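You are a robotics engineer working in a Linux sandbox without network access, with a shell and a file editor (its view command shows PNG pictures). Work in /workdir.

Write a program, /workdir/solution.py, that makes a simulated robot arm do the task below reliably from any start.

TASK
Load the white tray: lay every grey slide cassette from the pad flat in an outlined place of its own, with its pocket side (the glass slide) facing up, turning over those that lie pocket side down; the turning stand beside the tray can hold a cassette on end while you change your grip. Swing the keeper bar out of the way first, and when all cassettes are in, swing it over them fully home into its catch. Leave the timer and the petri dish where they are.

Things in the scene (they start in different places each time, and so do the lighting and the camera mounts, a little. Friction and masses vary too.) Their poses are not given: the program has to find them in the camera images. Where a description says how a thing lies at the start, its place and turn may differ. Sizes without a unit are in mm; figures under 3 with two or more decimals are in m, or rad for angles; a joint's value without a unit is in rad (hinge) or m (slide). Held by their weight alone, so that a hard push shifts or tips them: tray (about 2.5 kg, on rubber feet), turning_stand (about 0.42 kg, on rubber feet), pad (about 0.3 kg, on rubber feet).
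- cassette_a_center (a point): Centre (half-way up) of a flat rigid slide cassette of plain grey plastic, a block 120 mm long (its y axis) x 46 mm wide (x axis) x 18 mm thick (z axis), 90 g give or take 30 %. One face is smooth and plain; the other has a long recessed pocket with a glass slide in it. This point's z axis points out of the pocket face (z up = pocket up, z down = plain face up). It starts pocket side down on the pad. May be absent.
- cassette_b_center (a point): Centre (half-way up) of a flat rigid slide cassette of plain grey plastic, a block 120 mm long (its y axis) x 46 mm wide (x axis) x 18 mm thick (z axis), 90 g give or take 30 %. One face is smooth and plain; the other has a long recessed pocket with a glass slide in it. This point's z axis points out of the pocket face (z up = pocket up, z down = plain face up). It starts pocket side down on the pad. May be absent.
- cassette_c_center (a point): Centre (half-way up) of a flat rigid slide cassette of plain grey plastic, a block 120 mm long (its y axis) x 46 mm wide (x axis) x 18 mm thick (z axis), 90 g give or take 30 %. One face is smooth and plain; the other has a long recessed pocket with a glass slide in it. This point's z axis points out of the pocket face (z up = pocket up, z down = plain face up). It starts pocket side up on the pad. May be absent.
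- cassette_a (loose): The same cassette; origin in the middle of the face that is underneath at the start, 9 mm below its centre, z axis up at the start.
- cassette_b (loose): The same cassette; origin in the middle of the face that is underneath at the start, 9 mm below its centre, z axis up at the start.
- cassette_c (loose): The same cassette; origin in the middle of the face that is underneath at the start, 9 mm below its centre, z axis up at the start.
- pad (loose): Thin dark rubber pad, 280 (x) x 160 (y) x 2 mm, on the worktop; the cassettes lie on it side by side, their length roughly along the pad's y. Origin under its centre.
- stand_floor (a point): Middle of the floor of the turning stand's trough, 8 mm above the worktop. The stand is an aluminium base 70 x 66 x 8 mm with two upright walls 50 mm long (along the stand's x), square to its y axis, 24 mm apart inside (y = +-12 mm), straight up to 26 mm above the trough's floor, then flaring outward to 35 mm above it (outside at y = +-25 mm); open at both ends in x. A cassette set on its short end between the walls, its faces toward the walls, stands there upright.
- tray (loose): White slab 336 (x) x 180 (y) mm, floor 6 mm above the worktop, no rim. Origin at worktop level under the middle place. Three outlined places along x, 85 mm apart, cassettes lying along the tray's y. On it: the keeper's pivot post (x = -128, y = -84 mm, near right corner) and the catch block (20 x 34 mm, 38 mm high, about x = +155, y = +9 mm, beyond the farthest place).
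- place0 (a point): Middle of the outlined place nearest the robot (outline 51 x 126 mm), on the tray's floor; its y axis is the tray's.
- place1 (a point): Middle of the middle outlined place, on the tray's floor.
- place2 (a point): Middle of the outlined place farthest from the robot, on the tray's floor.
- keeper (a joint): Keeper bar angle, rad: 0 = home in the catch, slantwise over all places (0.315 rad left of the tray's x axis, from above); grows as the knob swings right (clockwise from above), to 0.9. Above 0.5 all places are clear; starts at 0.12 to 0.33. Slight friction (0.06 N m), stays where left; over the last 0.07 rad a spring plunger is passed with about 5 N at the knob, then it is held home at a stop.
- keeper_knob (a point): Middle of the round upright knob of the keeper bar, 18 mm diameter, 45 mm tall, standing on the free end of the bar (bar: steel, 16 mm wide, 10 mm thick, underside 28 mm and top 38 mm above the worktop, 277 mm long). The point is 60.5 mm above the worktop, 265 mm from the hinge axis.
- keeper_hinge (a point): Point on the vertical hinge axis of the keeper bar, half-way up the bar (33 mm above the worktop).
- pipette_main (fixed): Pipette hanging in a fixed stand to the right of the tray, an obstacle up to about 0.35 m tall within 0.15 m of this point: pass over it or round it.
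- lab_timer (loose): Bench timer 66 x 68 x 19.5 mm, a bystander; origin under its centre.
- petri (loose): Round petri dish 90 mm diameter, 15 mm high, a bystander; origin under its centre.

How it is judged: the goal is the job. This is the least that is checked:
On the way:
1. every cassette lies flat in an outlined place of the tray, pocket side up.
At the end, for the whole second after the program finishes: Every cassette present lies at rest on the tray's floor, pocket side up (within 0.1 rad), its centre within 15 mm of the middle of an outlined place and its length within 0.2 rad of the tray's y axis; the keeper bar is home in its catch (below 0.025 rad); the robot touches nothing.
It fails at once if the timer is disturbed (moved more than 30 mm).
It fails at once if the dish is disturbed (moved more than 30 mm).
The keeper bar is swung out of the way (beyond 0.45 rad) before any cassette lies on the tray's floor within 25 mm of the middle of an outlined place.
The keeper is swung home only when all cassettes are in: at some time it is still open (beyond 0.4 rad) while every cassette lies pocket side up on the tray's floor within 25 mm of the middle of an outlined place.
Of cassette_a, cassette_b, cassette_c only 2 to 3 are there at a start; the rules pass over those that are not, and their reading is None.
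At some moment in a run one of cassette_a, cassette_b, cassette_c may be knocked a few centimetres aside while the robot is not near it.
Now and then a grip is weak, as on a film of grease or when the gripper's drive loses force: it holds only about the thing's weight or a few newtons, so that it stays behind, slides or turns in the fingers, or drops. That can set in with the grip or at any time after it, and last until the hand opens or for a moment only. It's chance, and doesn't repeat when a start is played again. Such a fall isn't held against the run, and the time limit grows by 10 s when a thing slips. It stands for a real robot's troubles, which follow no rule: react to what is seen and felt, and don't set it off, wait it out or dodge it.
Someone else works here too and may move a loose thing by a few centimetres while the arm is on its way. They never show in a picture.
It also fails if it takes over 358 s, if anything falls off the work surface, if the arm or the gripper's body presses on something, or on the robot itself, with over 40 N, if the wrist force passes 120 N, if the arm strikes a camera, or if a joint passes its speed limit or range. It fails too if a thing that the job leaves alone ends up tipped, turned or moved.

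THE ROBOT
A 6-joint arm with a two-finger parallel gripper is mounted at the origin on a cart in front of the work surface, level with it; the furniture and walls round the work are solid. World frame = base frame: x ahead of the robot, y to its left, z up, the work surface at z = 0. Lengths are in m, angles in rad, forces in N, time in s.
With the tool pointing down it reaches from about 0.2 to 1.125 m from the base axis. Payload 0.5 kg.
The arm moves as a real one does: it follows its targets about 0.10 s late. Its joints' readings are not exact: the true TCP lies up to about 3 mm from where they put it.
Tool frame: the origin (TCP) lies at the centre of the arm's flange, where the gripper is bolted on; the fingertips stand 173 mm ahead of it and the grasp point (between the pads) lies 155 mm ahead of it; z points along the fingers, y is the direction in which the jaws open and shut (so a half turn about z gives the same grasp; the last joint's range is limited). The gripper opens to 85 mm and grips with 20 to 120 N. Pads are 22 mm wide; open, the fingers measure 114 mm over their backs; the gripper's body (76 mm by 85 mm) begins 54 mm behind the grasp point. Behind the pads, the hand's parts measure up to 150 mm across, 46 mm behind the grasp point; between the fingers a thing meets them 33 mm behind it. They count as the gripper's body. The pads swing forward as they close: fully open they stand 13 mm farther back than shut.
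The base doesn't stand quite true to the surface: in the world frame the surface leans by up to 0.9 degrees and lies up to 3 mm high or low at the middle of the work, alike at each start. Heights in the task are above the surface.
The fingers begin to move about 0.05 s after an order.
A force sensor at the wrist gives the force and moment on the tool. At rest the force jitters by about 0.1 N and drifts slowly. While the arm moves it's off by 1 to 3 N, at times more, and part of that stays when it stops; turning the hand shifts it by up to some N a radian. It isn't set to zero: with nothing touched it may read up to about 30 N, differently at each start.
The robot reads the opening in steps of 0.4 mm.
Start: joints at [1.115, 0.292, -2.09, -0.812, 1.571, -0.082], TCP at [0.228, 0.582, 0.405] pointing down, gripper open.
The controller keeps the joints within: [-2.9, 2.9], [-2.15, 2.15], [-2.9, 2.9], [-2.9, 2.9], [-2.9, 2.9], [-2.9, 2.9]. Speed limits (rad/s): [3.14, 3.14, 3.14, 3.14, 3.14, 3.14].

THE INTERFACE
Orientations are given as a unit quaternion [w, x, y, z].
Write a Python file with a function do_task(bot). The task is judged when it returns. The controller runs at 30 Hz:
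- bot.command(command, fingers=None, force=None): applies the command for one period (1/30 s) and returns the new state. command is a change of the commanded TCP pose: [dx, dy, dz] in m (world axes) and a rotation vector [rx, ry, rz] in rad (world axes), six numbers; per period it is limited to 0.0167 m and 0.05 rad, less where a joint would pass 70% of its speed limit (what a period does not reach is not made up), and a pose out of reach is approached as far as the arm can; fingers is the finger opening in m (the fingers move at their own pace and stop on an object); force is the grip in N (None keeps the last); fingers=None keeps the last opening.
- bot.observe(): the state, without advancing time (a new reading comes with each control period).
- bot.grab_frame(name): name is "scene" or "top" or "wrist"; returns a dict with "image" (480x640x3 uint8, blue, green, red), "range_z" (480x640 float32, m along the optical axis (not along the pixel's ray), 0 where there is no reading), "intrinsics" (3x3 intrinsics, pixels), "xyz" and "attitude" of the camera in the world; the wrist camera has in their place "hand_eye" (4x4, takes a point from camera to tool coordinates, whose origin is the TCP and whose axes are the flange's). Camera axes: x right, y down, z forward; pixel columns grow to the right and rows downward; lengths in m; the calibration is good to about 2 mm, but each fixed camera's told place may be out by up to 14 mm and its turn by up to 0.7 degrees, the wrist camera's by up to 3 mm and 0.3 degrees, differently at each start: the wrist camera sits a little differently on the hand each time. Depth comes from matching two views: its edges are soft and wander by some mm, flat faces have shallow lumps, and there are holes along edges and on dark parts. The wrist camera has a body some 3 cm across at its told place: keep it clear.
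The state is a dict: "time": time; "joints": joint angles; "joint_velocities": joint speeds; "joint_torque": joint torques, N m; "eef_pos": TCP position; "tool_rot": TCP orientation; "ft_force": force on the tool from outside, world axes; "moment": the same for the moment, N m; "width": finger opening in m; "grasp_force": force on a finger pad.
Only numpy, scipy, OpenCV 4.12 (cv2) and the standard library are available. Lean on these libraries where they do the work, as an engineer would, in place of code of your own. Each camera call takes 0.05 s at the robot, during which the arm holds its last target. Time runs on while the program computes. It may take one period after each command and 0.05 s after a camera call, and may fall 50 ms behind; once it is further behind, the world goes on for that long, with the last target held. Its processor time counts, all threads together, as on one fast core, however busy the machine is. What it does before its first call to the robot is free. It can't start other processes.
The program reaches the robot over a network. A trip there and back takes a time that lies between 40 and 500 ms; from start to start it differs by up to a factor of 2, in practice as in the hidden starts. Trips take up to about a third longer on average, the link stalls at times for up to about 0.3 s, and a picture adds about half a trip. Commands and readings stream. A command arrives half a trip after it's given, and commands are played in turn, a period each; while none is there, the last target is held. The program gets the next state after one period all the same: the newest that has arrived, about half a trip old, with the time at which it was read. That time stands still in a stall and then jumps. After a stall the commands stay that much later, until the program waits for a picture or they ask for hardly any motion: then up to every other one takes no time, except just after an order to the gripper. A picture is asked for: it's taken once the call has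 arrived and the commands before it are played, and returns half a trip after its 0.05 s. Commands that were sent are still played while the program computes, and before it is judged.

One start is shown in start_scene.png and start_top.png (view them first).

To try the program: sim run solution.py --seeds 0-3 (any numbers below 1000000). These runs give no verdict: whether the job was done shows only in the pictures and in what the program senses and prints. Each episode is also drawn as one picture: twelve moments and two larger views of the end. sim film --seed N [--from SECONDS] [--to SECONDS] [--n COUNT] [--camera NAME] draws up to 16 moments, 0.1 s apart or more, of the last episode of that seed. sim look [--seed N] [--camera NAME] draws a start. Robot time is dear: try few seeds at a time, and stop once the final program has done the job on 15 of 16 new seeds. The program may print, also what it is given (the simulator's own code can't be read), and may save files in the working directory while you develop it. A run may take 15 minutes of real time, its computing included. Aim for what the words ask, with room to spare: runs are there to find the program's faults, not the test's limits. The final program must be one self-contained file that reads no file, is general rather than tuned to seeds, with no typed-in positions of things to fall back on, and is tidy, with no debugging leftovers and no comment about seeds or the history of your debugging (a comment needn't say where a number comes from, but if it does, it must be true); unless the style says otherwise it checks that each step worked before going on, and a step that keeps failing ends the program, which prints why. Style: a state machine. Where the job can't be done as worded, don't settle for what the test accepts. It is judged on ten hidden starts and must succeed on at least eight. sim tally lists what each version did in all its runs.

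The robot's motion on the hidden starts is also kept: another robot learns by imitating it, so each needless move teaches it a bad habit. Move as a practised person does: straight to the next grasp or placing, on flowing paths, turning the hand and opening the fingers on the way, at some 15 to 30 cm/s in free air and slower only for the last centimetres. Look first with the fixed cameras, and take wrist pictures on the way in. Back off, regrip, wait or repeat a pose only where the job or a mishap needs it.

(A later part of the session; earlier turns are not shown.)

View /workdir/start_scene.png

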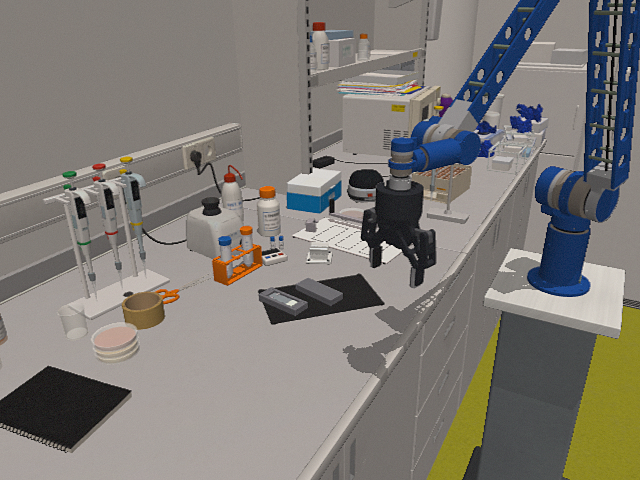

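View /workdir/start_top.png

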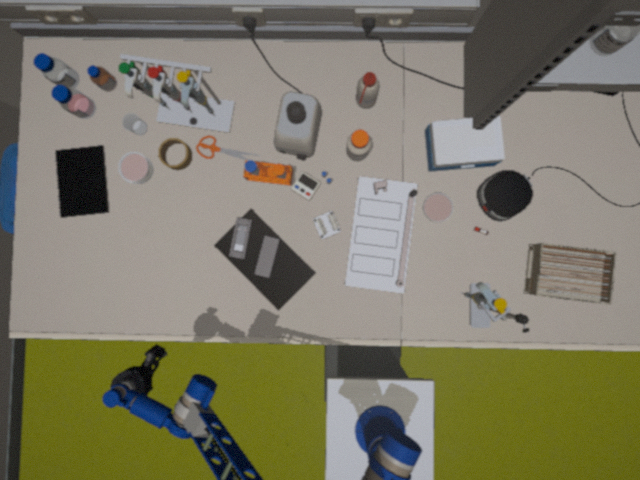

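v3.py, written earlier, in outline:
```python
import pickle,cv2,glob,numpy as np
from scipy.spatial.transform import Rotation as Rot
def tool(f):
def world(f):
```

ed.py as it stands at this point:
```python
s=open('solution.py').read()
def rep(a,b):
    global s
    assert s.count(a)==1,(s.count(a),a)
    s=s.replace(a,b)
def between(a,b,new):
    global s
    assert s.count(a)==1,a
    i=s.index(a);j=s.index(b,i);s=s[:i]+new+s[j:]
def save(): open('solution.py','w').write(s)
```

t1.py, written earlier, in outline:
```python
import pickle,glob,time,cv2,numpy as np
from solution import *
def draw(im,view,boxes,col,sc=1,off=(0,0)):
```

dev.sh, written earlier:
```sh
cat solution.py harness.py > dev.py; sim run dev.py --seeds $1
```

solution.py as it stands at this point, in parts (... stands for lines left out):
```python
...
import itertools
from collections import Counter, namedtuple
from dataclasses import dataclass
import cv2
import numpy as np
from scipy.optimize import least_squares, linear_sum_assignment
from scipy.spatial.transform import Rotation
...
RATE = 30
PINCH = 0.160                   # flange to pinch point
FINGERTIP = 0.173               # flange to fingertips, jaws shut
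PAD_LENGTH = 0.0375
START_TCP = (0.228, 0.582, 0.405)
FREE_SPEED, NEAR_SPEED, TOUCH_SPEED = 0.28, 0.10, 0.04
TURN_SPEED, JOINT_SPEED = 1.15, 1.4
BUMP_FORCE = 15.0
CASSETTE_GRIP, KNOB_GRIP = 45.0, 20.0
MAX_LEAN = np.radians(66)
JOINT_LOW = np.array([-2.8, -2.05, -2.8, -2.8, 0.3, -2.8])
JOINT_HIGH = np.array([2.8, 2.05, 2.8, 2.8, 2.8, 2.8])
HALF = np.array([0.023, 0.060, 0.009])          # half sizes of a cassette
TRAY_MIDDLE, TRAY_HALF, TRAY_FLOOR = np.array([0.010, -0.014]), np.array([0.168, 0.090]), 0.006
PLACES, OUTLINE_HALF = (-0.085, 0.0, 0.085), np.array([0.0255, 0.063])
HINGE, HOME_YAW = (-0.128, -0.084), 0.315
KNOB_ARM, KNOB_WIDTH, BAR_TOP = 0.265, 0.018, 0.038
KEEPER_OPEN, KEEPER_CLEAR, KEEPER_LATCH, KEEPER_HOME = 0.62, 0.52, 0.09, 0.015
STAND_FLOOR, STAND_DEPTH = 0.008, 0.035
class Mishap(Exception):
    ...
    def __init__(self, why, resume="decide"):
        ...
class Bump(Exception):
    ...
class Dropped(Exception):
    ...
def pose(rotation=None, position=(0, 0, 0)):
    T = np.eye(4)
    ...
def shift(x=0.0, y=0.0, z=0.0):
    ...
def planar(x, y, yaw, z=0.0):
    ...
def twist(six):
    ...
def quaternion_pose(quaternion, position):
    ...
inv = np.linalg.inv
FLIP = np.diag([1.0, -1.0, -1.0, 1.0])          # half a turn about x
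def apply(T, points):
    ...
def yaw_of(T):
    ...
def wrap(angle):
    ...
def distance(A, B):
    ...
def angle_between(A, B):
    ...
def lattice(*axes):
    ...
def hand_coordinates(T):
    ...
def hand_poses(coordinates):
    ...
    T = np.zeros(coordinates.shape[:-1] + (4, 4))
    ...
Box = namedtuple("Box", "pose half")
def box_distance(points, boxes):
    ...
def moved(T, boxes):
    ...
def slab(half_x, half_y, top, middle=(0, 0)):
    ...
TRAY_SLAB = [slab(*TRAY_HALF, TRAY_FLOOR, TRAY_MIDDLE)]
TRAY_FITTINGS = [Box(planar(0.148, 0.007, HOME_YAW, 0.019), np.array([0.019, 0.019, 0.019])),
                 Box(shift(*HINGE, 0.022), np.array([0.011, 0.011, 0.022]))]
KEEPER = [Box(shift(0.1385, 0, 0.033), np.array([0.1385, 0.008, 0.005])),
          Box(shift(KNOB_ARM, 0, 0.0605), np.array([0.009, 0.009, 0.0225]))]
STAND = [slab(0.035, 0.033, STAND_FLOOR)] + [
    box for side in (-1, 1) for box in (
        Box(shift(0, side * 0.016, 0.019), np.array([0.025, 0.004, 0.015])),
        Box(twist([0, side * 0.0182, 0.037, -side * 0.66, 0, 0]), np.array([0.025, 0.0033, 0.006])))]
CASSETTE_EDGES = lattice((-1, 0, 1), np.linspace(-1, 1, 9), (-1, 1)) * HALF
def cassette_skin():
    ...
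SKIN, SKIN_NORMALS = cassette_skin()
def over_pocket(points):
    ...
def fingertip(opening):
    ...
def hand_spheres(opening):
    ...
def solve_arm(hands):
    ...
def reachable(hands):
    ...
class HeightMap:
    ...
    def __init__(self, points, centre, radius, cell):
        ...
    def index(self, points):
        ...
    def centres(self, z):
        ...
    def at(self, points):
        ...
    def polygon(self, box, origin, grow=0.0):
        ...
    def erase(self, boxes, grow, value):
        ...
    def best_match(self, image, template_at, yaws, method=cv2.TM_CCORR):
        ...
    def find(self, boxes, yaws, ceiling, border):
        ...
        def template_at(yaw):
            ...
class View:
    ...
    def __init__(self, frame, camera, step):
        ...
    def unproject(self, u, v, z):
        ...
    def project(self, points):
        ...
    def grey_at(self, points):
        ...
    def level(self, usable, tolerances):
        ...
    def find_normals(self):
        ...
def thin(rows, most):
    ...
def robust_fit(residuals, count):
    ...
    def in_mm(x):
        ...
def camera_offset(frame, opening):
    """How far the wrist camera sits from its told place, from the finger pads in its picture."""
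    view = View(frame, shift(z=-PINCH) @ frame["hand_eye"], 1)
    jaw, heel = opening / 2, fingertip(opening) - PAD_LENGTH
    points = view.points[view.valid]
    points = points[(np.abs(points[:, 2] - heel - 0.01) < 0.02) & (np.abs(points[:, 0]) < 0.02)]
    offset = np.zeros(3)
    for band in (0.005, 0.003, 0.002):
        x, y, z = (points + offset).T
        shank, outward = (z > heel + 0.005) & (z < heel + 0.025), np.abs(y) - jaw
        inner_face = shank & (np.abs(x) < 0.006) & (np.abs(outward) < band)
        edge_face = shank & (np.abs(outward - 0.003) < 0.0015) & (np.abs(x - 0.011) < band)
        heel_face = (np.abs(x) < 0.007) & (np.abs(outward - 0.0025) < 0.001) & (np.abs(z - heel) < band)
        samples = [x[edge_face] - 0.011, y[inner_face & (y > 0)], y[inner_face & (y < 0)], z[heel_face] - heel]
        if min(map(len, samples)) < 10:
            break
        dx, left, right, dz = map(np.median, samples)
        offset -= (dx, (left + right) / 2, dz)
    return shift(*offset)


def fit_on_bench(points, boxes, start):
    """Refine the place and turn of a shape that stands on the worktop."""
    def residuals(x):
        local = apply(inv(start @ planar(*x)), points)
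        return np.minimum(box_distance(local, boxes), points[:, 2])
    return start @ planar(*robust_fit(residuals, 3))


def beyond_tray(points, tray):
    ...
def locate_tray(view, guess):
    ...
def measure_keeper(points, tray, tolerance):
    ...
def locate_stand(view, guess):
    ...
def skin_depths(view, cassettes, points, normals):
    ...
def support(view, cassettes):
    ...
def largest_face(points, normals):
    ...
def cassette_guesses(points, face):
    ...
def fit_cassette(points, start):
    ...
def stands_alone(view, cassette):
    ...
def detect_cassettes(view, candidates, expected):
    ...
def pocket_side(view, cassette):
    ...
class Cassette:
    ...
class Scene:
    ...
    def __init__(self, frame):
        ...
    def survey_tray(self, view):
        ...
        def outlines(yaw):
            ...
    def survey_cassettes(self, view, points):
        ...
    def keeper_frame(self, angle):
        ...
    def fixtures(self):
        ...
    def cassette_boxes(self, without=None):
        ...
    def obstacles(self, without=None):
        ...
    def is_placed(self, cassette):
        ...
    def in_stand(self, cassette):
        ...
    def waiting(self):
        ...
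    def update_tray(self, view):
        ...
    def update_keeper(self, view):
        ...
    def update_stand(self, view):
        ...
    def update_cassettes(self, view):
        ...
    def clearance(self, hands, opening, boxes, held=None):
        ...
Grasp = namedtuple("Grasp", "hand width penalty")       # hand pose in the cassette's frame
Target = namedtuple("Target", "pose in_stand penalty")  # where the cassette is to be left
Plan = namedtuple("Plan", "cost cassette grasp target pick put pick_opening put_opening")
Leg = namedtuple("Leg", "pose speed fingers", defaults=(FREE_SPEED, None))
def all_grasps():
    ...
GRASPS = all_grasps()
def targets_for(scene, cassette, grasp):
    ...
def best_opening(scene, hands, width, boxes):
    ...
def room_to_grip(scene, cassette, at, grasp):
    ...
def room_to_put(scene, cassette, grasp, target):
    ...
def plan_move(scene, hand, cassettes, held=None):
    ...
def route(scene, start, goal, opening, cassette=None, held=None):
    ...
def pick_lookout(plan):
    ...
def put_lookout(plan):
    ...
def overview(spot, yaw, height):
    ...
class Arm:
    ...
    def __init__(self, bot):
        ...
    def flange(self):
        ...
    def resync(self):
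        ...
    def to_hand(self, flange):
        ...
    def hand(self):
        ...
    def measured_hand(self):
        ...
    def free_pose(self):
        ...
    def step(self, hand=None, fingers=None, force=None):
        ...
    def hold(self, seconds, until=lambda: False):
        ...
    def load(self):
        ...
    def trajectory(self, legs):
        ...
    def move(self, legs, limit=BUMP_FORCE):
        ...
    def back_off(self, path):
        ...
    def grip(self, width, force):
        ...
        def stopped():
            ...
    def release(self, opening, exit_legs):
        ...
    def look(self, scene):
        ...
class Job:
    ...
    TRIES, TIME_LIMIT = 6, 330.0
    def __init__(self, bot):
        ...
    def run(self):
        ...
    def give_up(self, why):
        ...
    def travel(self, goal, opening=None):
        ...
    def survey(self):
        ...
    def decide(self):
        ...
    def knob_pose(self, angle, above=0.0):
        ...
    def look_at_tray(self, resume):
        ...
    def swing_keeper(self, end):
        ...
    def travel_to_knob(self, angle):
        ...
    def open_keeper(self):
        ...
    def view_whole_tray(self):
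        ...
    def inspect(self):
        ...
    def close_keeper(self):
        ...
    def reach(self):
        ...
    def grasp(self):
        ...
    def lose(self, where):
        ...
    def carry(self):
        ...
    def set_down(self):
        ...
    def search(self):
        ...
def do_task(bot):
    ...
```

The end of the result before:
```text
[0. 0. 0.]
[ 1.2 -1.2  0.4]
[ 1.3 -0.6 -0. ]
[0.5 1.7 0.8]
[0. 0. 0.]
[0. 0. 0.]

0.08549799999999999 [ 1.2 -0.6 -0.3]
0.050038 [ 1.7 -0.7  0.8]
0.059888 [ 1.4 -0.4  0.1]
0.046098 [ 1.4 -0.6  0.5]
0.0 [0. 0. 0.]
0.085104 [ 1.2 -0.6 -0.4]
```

```bash
cd /workdir; python3 - <<'E'
from v3 import *
C=[tool(pickle.load(open(p,'rb'))['wrist']) for p in sorted(glob.glob('data/c*'))]
C=[t[(t[:,2]>110)&(t[:,2]<175)&(abs(t[:,1])>36)&(abs(t[:,1])<60)] for t in C]
a=[plot([np.c_[abs(t[:,1]),t[:,2]][t[:,1]*s>0] for s in(1,-1)],30,110,8,320) for t in C]
b=[plot([t[abs(t[:,1])<48][:,[0,2]]],-20,110,8,320) for t in C]
cv2.imwrite('/tmp/a.png',np.vstack([np.hstack(a),np.hstack(b)]))
E
```

View /tmp/a.png

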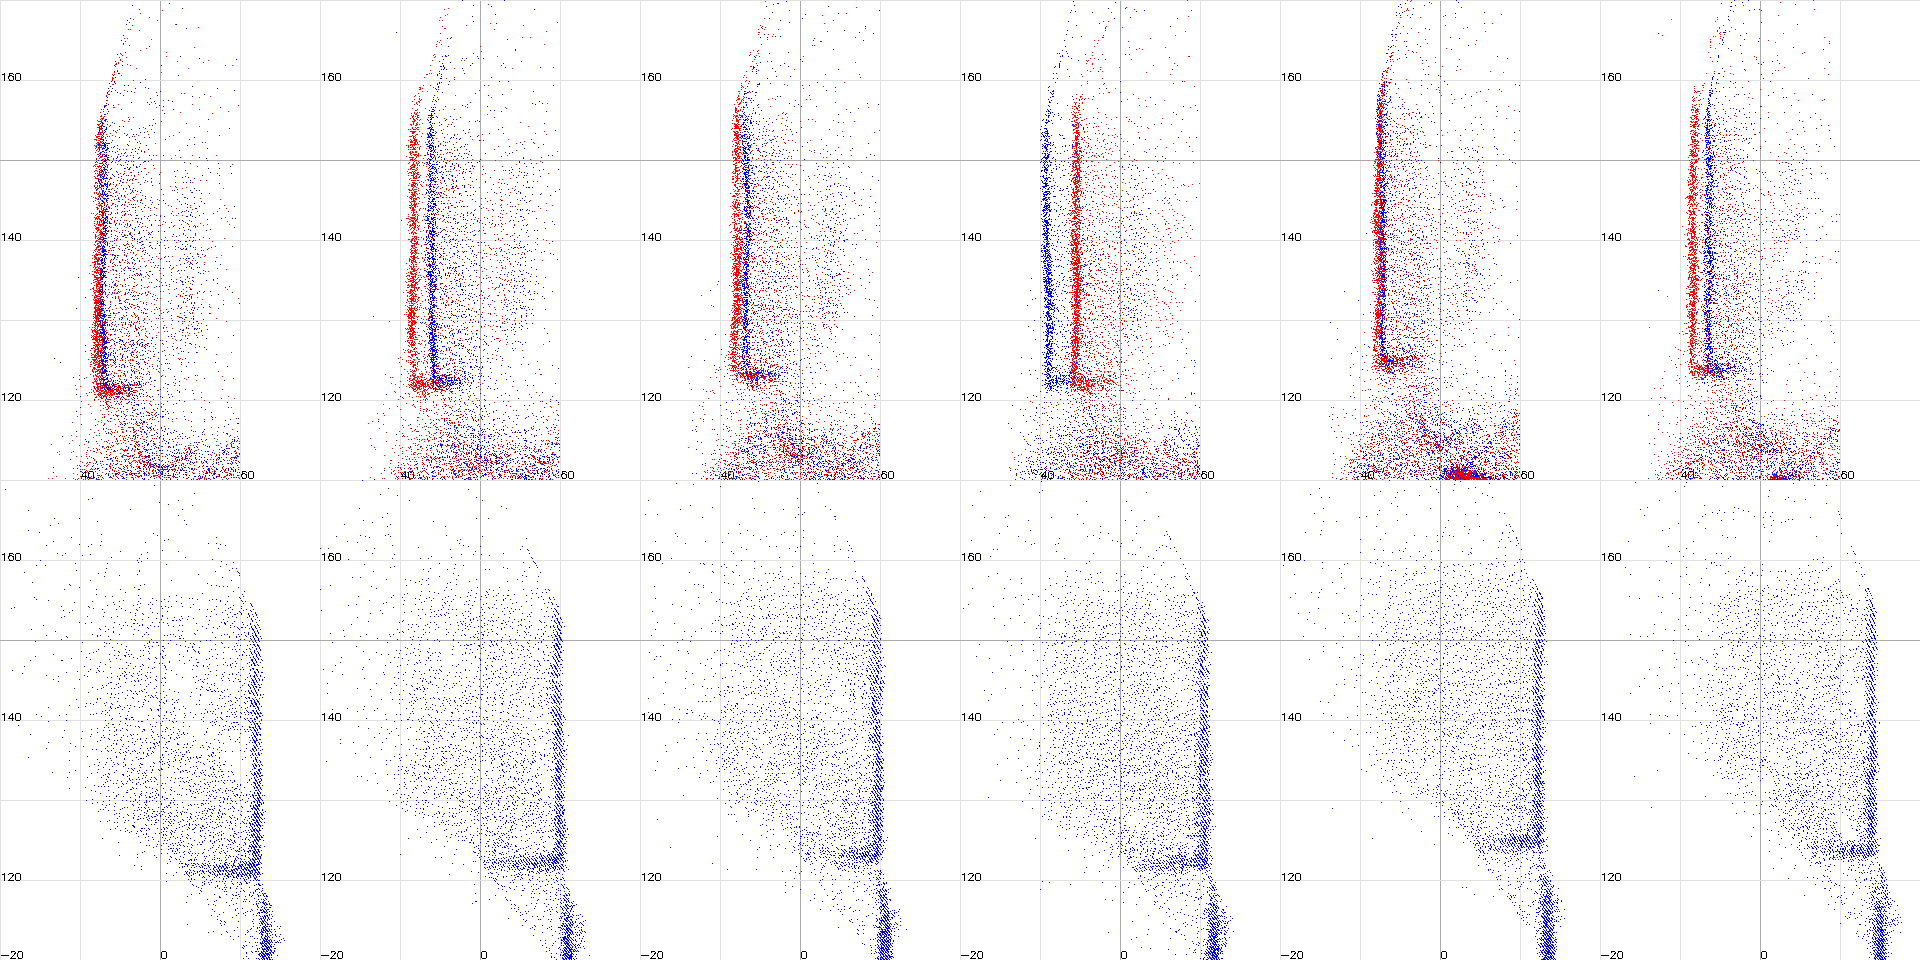

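```bash
cd /workdir; python3 - <<'E'
from ed import *
between('    points = view.points[view.valid]\n    points = points[(np.abs(points[:, 2] - heel','def fit_on_bench','''    x, y, z = view.points[view.valid].T

    def typical(values, chosen):
        chosen = chosen & (np.abs(values) < 0.005)
        return np.median(values[chosen]) if chosen.sum() >= 10 else 0.0

    shank = (z > heel + 0.007) & (z < heel + 0.025)
    inner_face = shank & (np.abs(x) < 0.006)
    dy = (typical(y - jaw, inner_face) + typical(y + jaw, inner_face)) / 2
    outward = np.abs(y - dy) - jaw
    dx = typical(x - 0.011, shank & (np.abs(outward - 0.003) < 0.0015))
    dz = typical(z - heel, (np.abs(x - dx - 0.006) < 0.003) & (np.abs(outward - 0.0022) < 0.0012))
    return shift(-dx, -dy, -dz)


''')
save()
E
python3 - <<'E'
from t1 import *
for p in sorted(glob.glob('data/c*')): print((camera_offset(pickle.load(open(p,'rb'))['wrist'],.0855)[:3,3]*1e3).round(1))
E
sh dev.sh 2; python3 show.py runs/1_*
```

View /tmp/a.png

View /tmp/b.png

```text
[-1.1 -0.3  1.4]
[ 1.2 -1.2  0.6]
[ 1.3 -0.6 -0.2]
[0.5 1.8 0.6]
[-1.3 -0.3 -1.9]
[-3.  -0.9 -1.1]
seed 2: stopped at 59.58 s: the arm or the gripper's body pressed on something with over 40 N (arm forearm on pipette_main_c3) (59.58 s, 1.46 s of it while the program computed)
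  peaks (forces smoothed over 0.04 s; joint_speed as a share of its limit): {'wrist_N': 18.81, 'joint_speed': 0.51}; upsets: ['tray was moved 19 mm at 4.5 s', 'cassette_c knocked at 58.7 s']
seed 2 drawn, picture: /workdir/pics/film_9_2.png
1 run
Traceback (most recent call last):
  File "/workdir/show.py", line 3, in <module>
    d=pickle.load(open(sys.argv[1],'rb'));print('\n'.join(d['trace']))
                  ~~~~^^^^^^^^^^^^^^^^^^
FileNotFoundError: [Errno 2] No such file or directory: 'runs/1_*'
```

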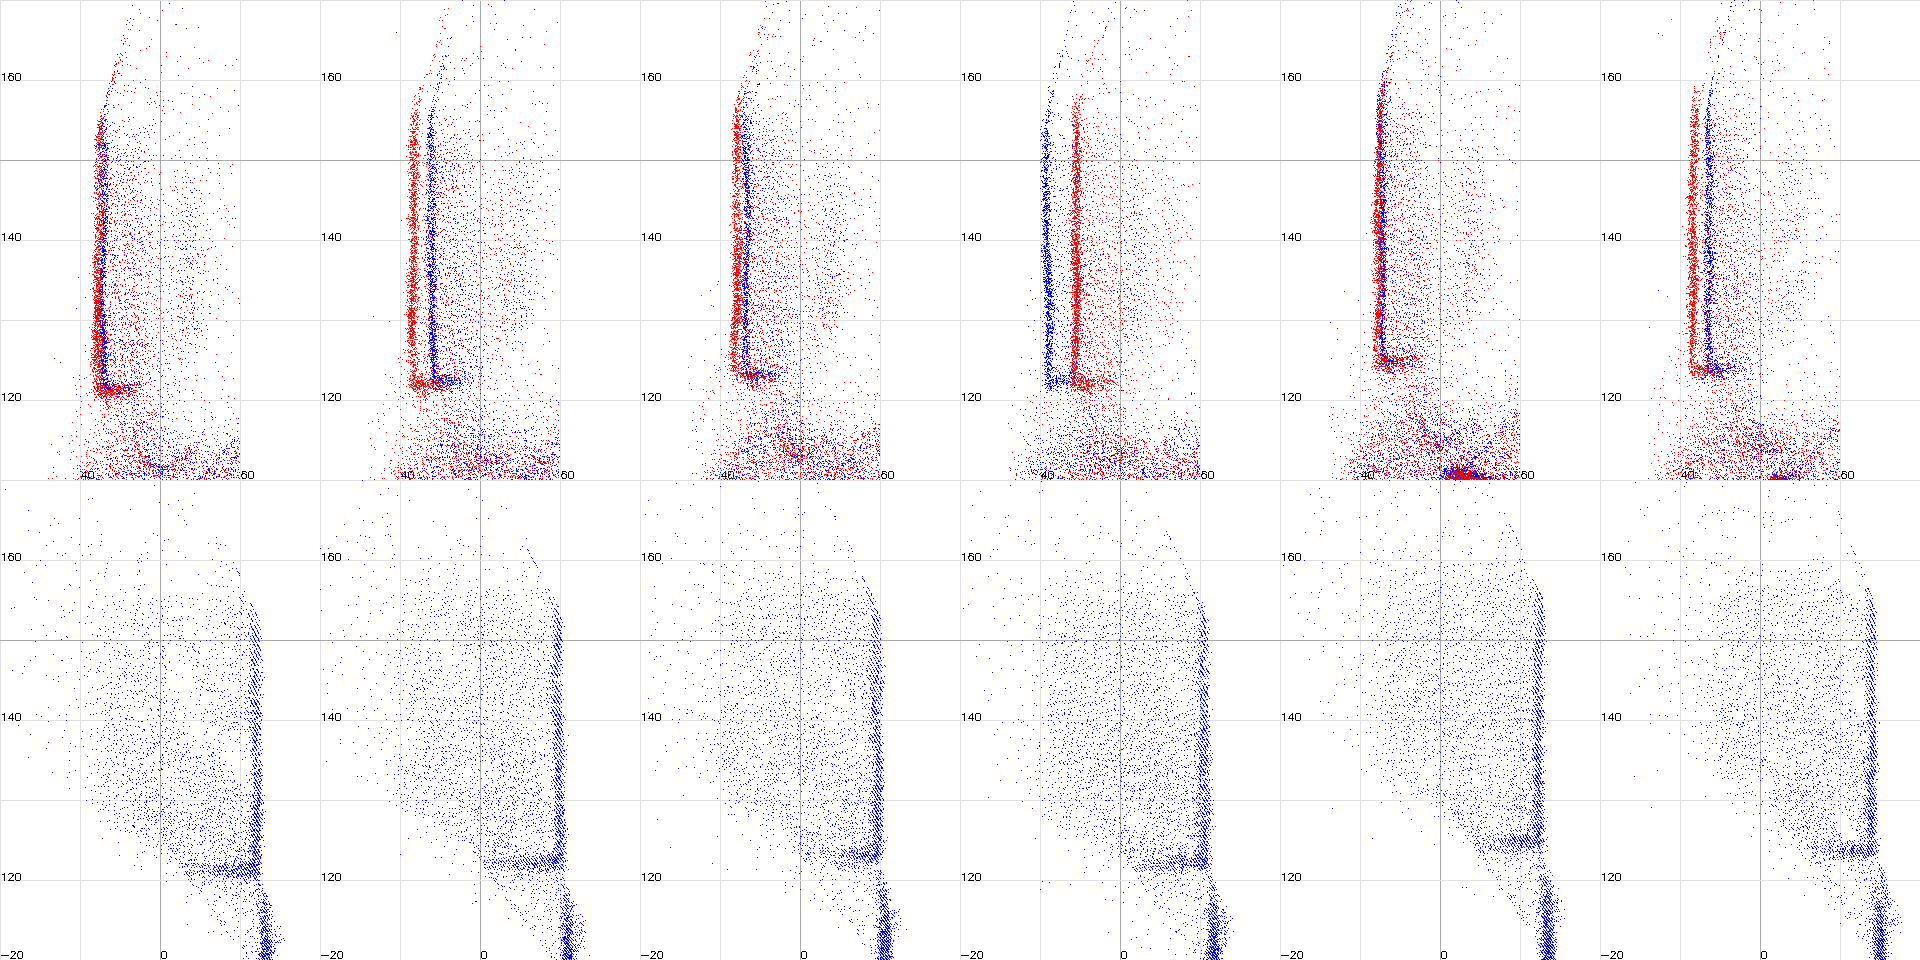

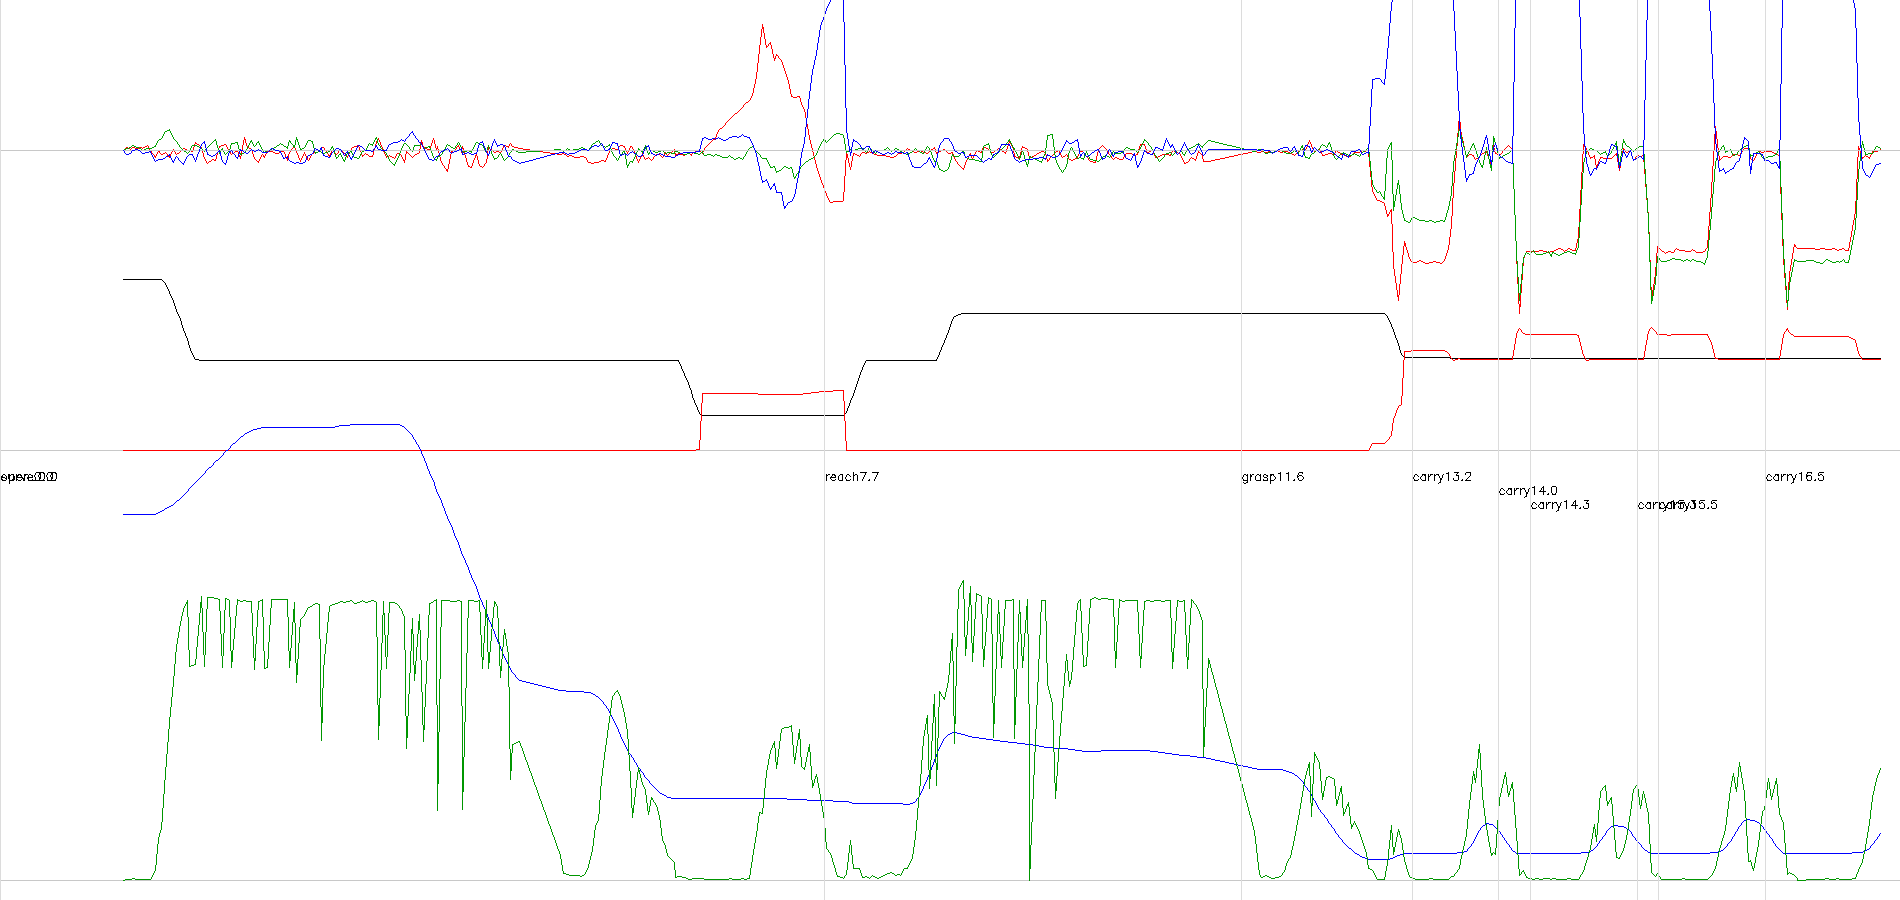

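View /workdir/pics/film_9_2.png

```bash
cd /workdir; sim film --seed 2 --from 40 --to 59.5 --n 16 --camera top
```

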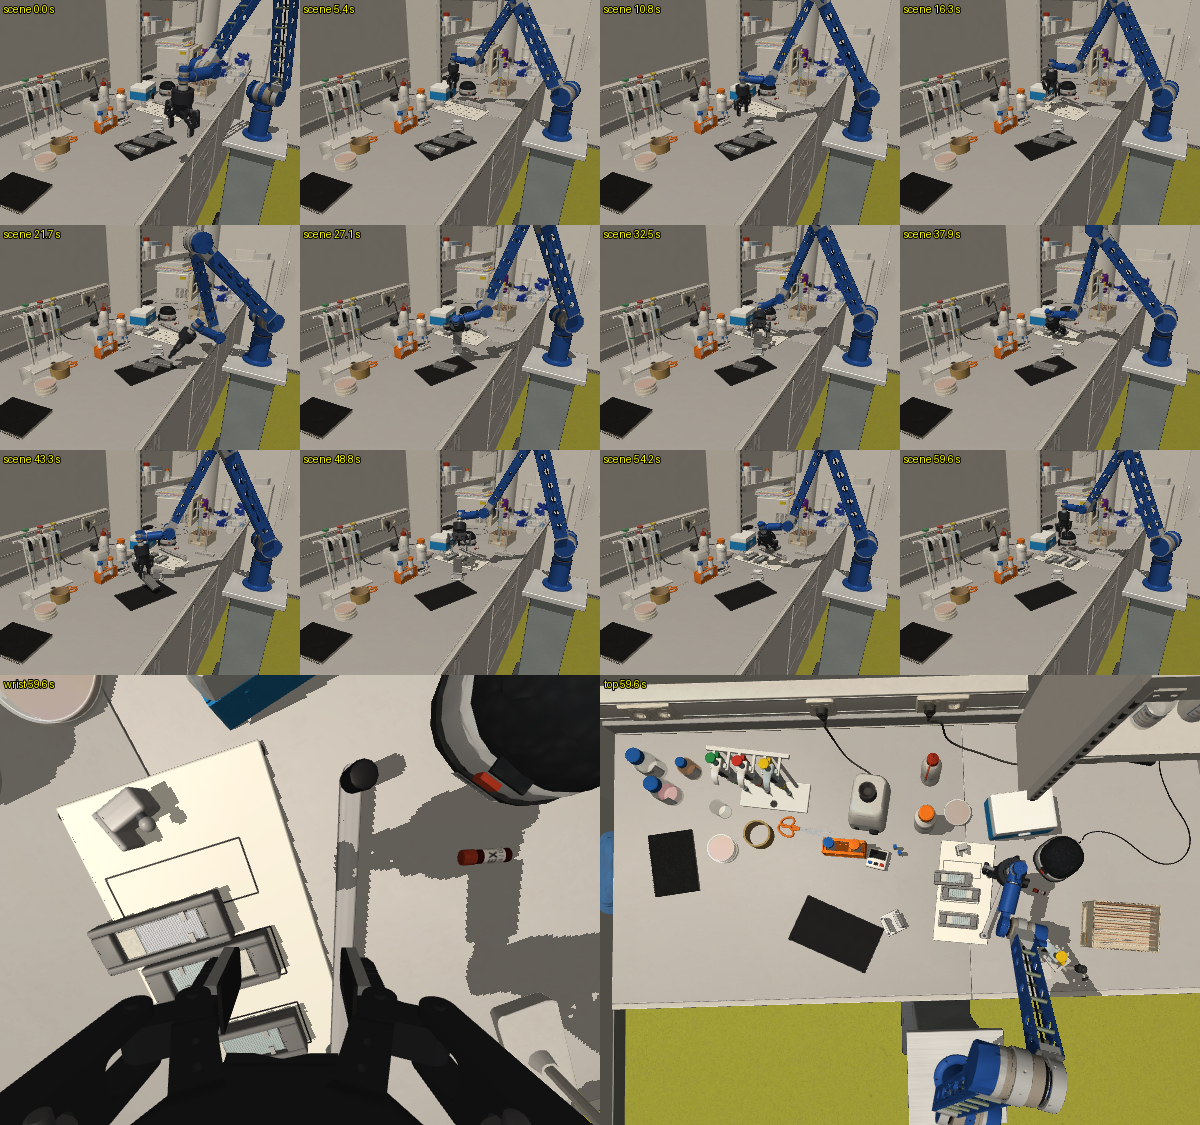

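```text
picture: /workdir/pics/part_1_2.png
```

View /workdir/pics/part_1_2.png

```bash
cd /workdir; cat > t3.py <<'E'
from t1 import *
from v3 import plot
log,fr=pickle.load(open('data/e0.pkl','rb'))
def cloud(f):
    v=View(f,quaternion_pose(f['attitude'],f['xyz']),1);v.find_normals();return v.points[v.valid]
# arm cloud in forearm frame
S=[]
for f in fr[1:]:
    if f['name']=='wrist': continue
    q=f['s']['joints'];R1=Rotation.from_euler('z',q[0]);R2=R1*Rotation.from_euler('y',q[1]);R3=R2*Rotation.from_euler('y',-q[2])
    el=np.array([0,0,.2419])+R2.apply([0,0,.5574]);j4=el+R3.apply([0,0,.4589])
    P=cloud(f);P=P[P[:,2]>.15];P=R3.inv().apply(P-j4)*1e3;P=P[(abs(P[:,0])<90)&(abs(P[:,1])<200)];S.append(P);print(f['name'])
a=[plot([p[:,[2,1]] for p in S],-520,-200,1.4,960),plot([p[:,[2,0]][abs(p[:,1])<120] for p in S],-520,-150,1.4,960)]
T=[];
for p in sorted(glob.glob('data/c*')):
    f=pickle.load(open(p,'rb'))['top'];v=View(f,quaternion_pose(f['attitude'],f['xyz']),1);P=v.points[v.valid];P=P[(P[:,2]>.012)&(P[:,0]>.2)&(P[:,0]<.55)&(P[:,1]<-.15)&(P[:,1]>-.42)];T.append(P*1e3)
    h=P[P[:,2]>.25];print(h.min(0).round(3),h.max(0).round(3))
P=cloud([f for f in fr if f['name']=='scene'][1]);P=P[(P[:,2]>.012)&(P[:,0]>.2)&(P[:,0]<.55)&(P[:,1]<-.15)&(P[:,1]>-.45)]*1e3
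b=[plot([p[:,[0,1]] for p in T],200,-420,1.6,640),plot([p[:,[1,2]] for p in T],-450,0,1.2,640),plot([P[:,[0,2]],T[2][:,[0,2]]],200,0,1.2,640)]
cv2.imwrite('/tmp/a.png',np.vstack([np.hstack(a),np.hstack(b)]))
E
python3 t3.py
```

View /tmp/a.png

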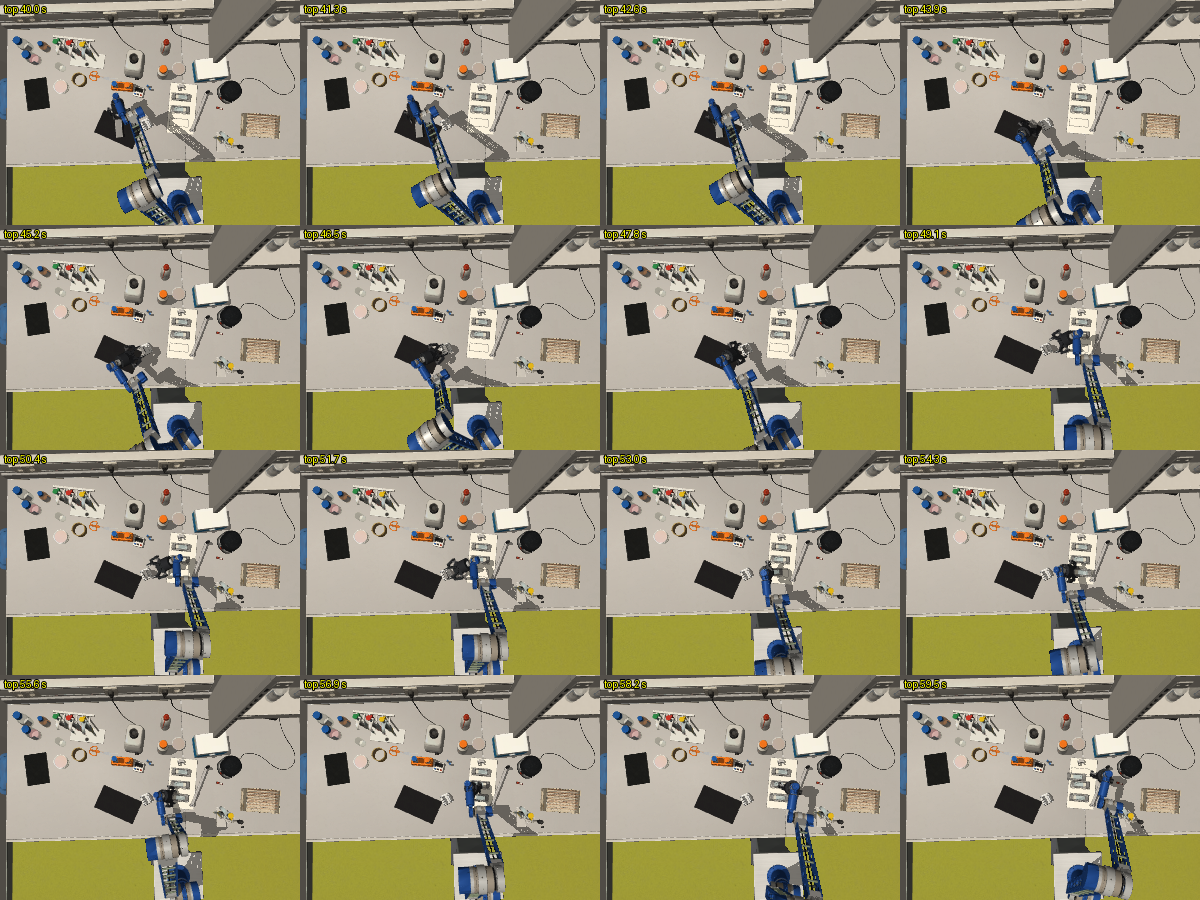

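```text
top
top
scene
scene
top
[ 0.349 -0.334  0.25 ] [ 0.456 -0.207  0.381]
[ 0.368 -0.328  0.251] [ 0.461 -0.192  0.382]
[ 0.357 -0.317  0.251] [ 0.464 -0.195  0.383]
[ 0.355 -0.3    0.252] [ 0.449 -0.184  0.361]
[ 0.354 -0.315  0.252] [ 0.443 -0.189  0.363]
[ 0.347 -0.317  0.25 ] [ 0.456 -0.195  0.365]
```

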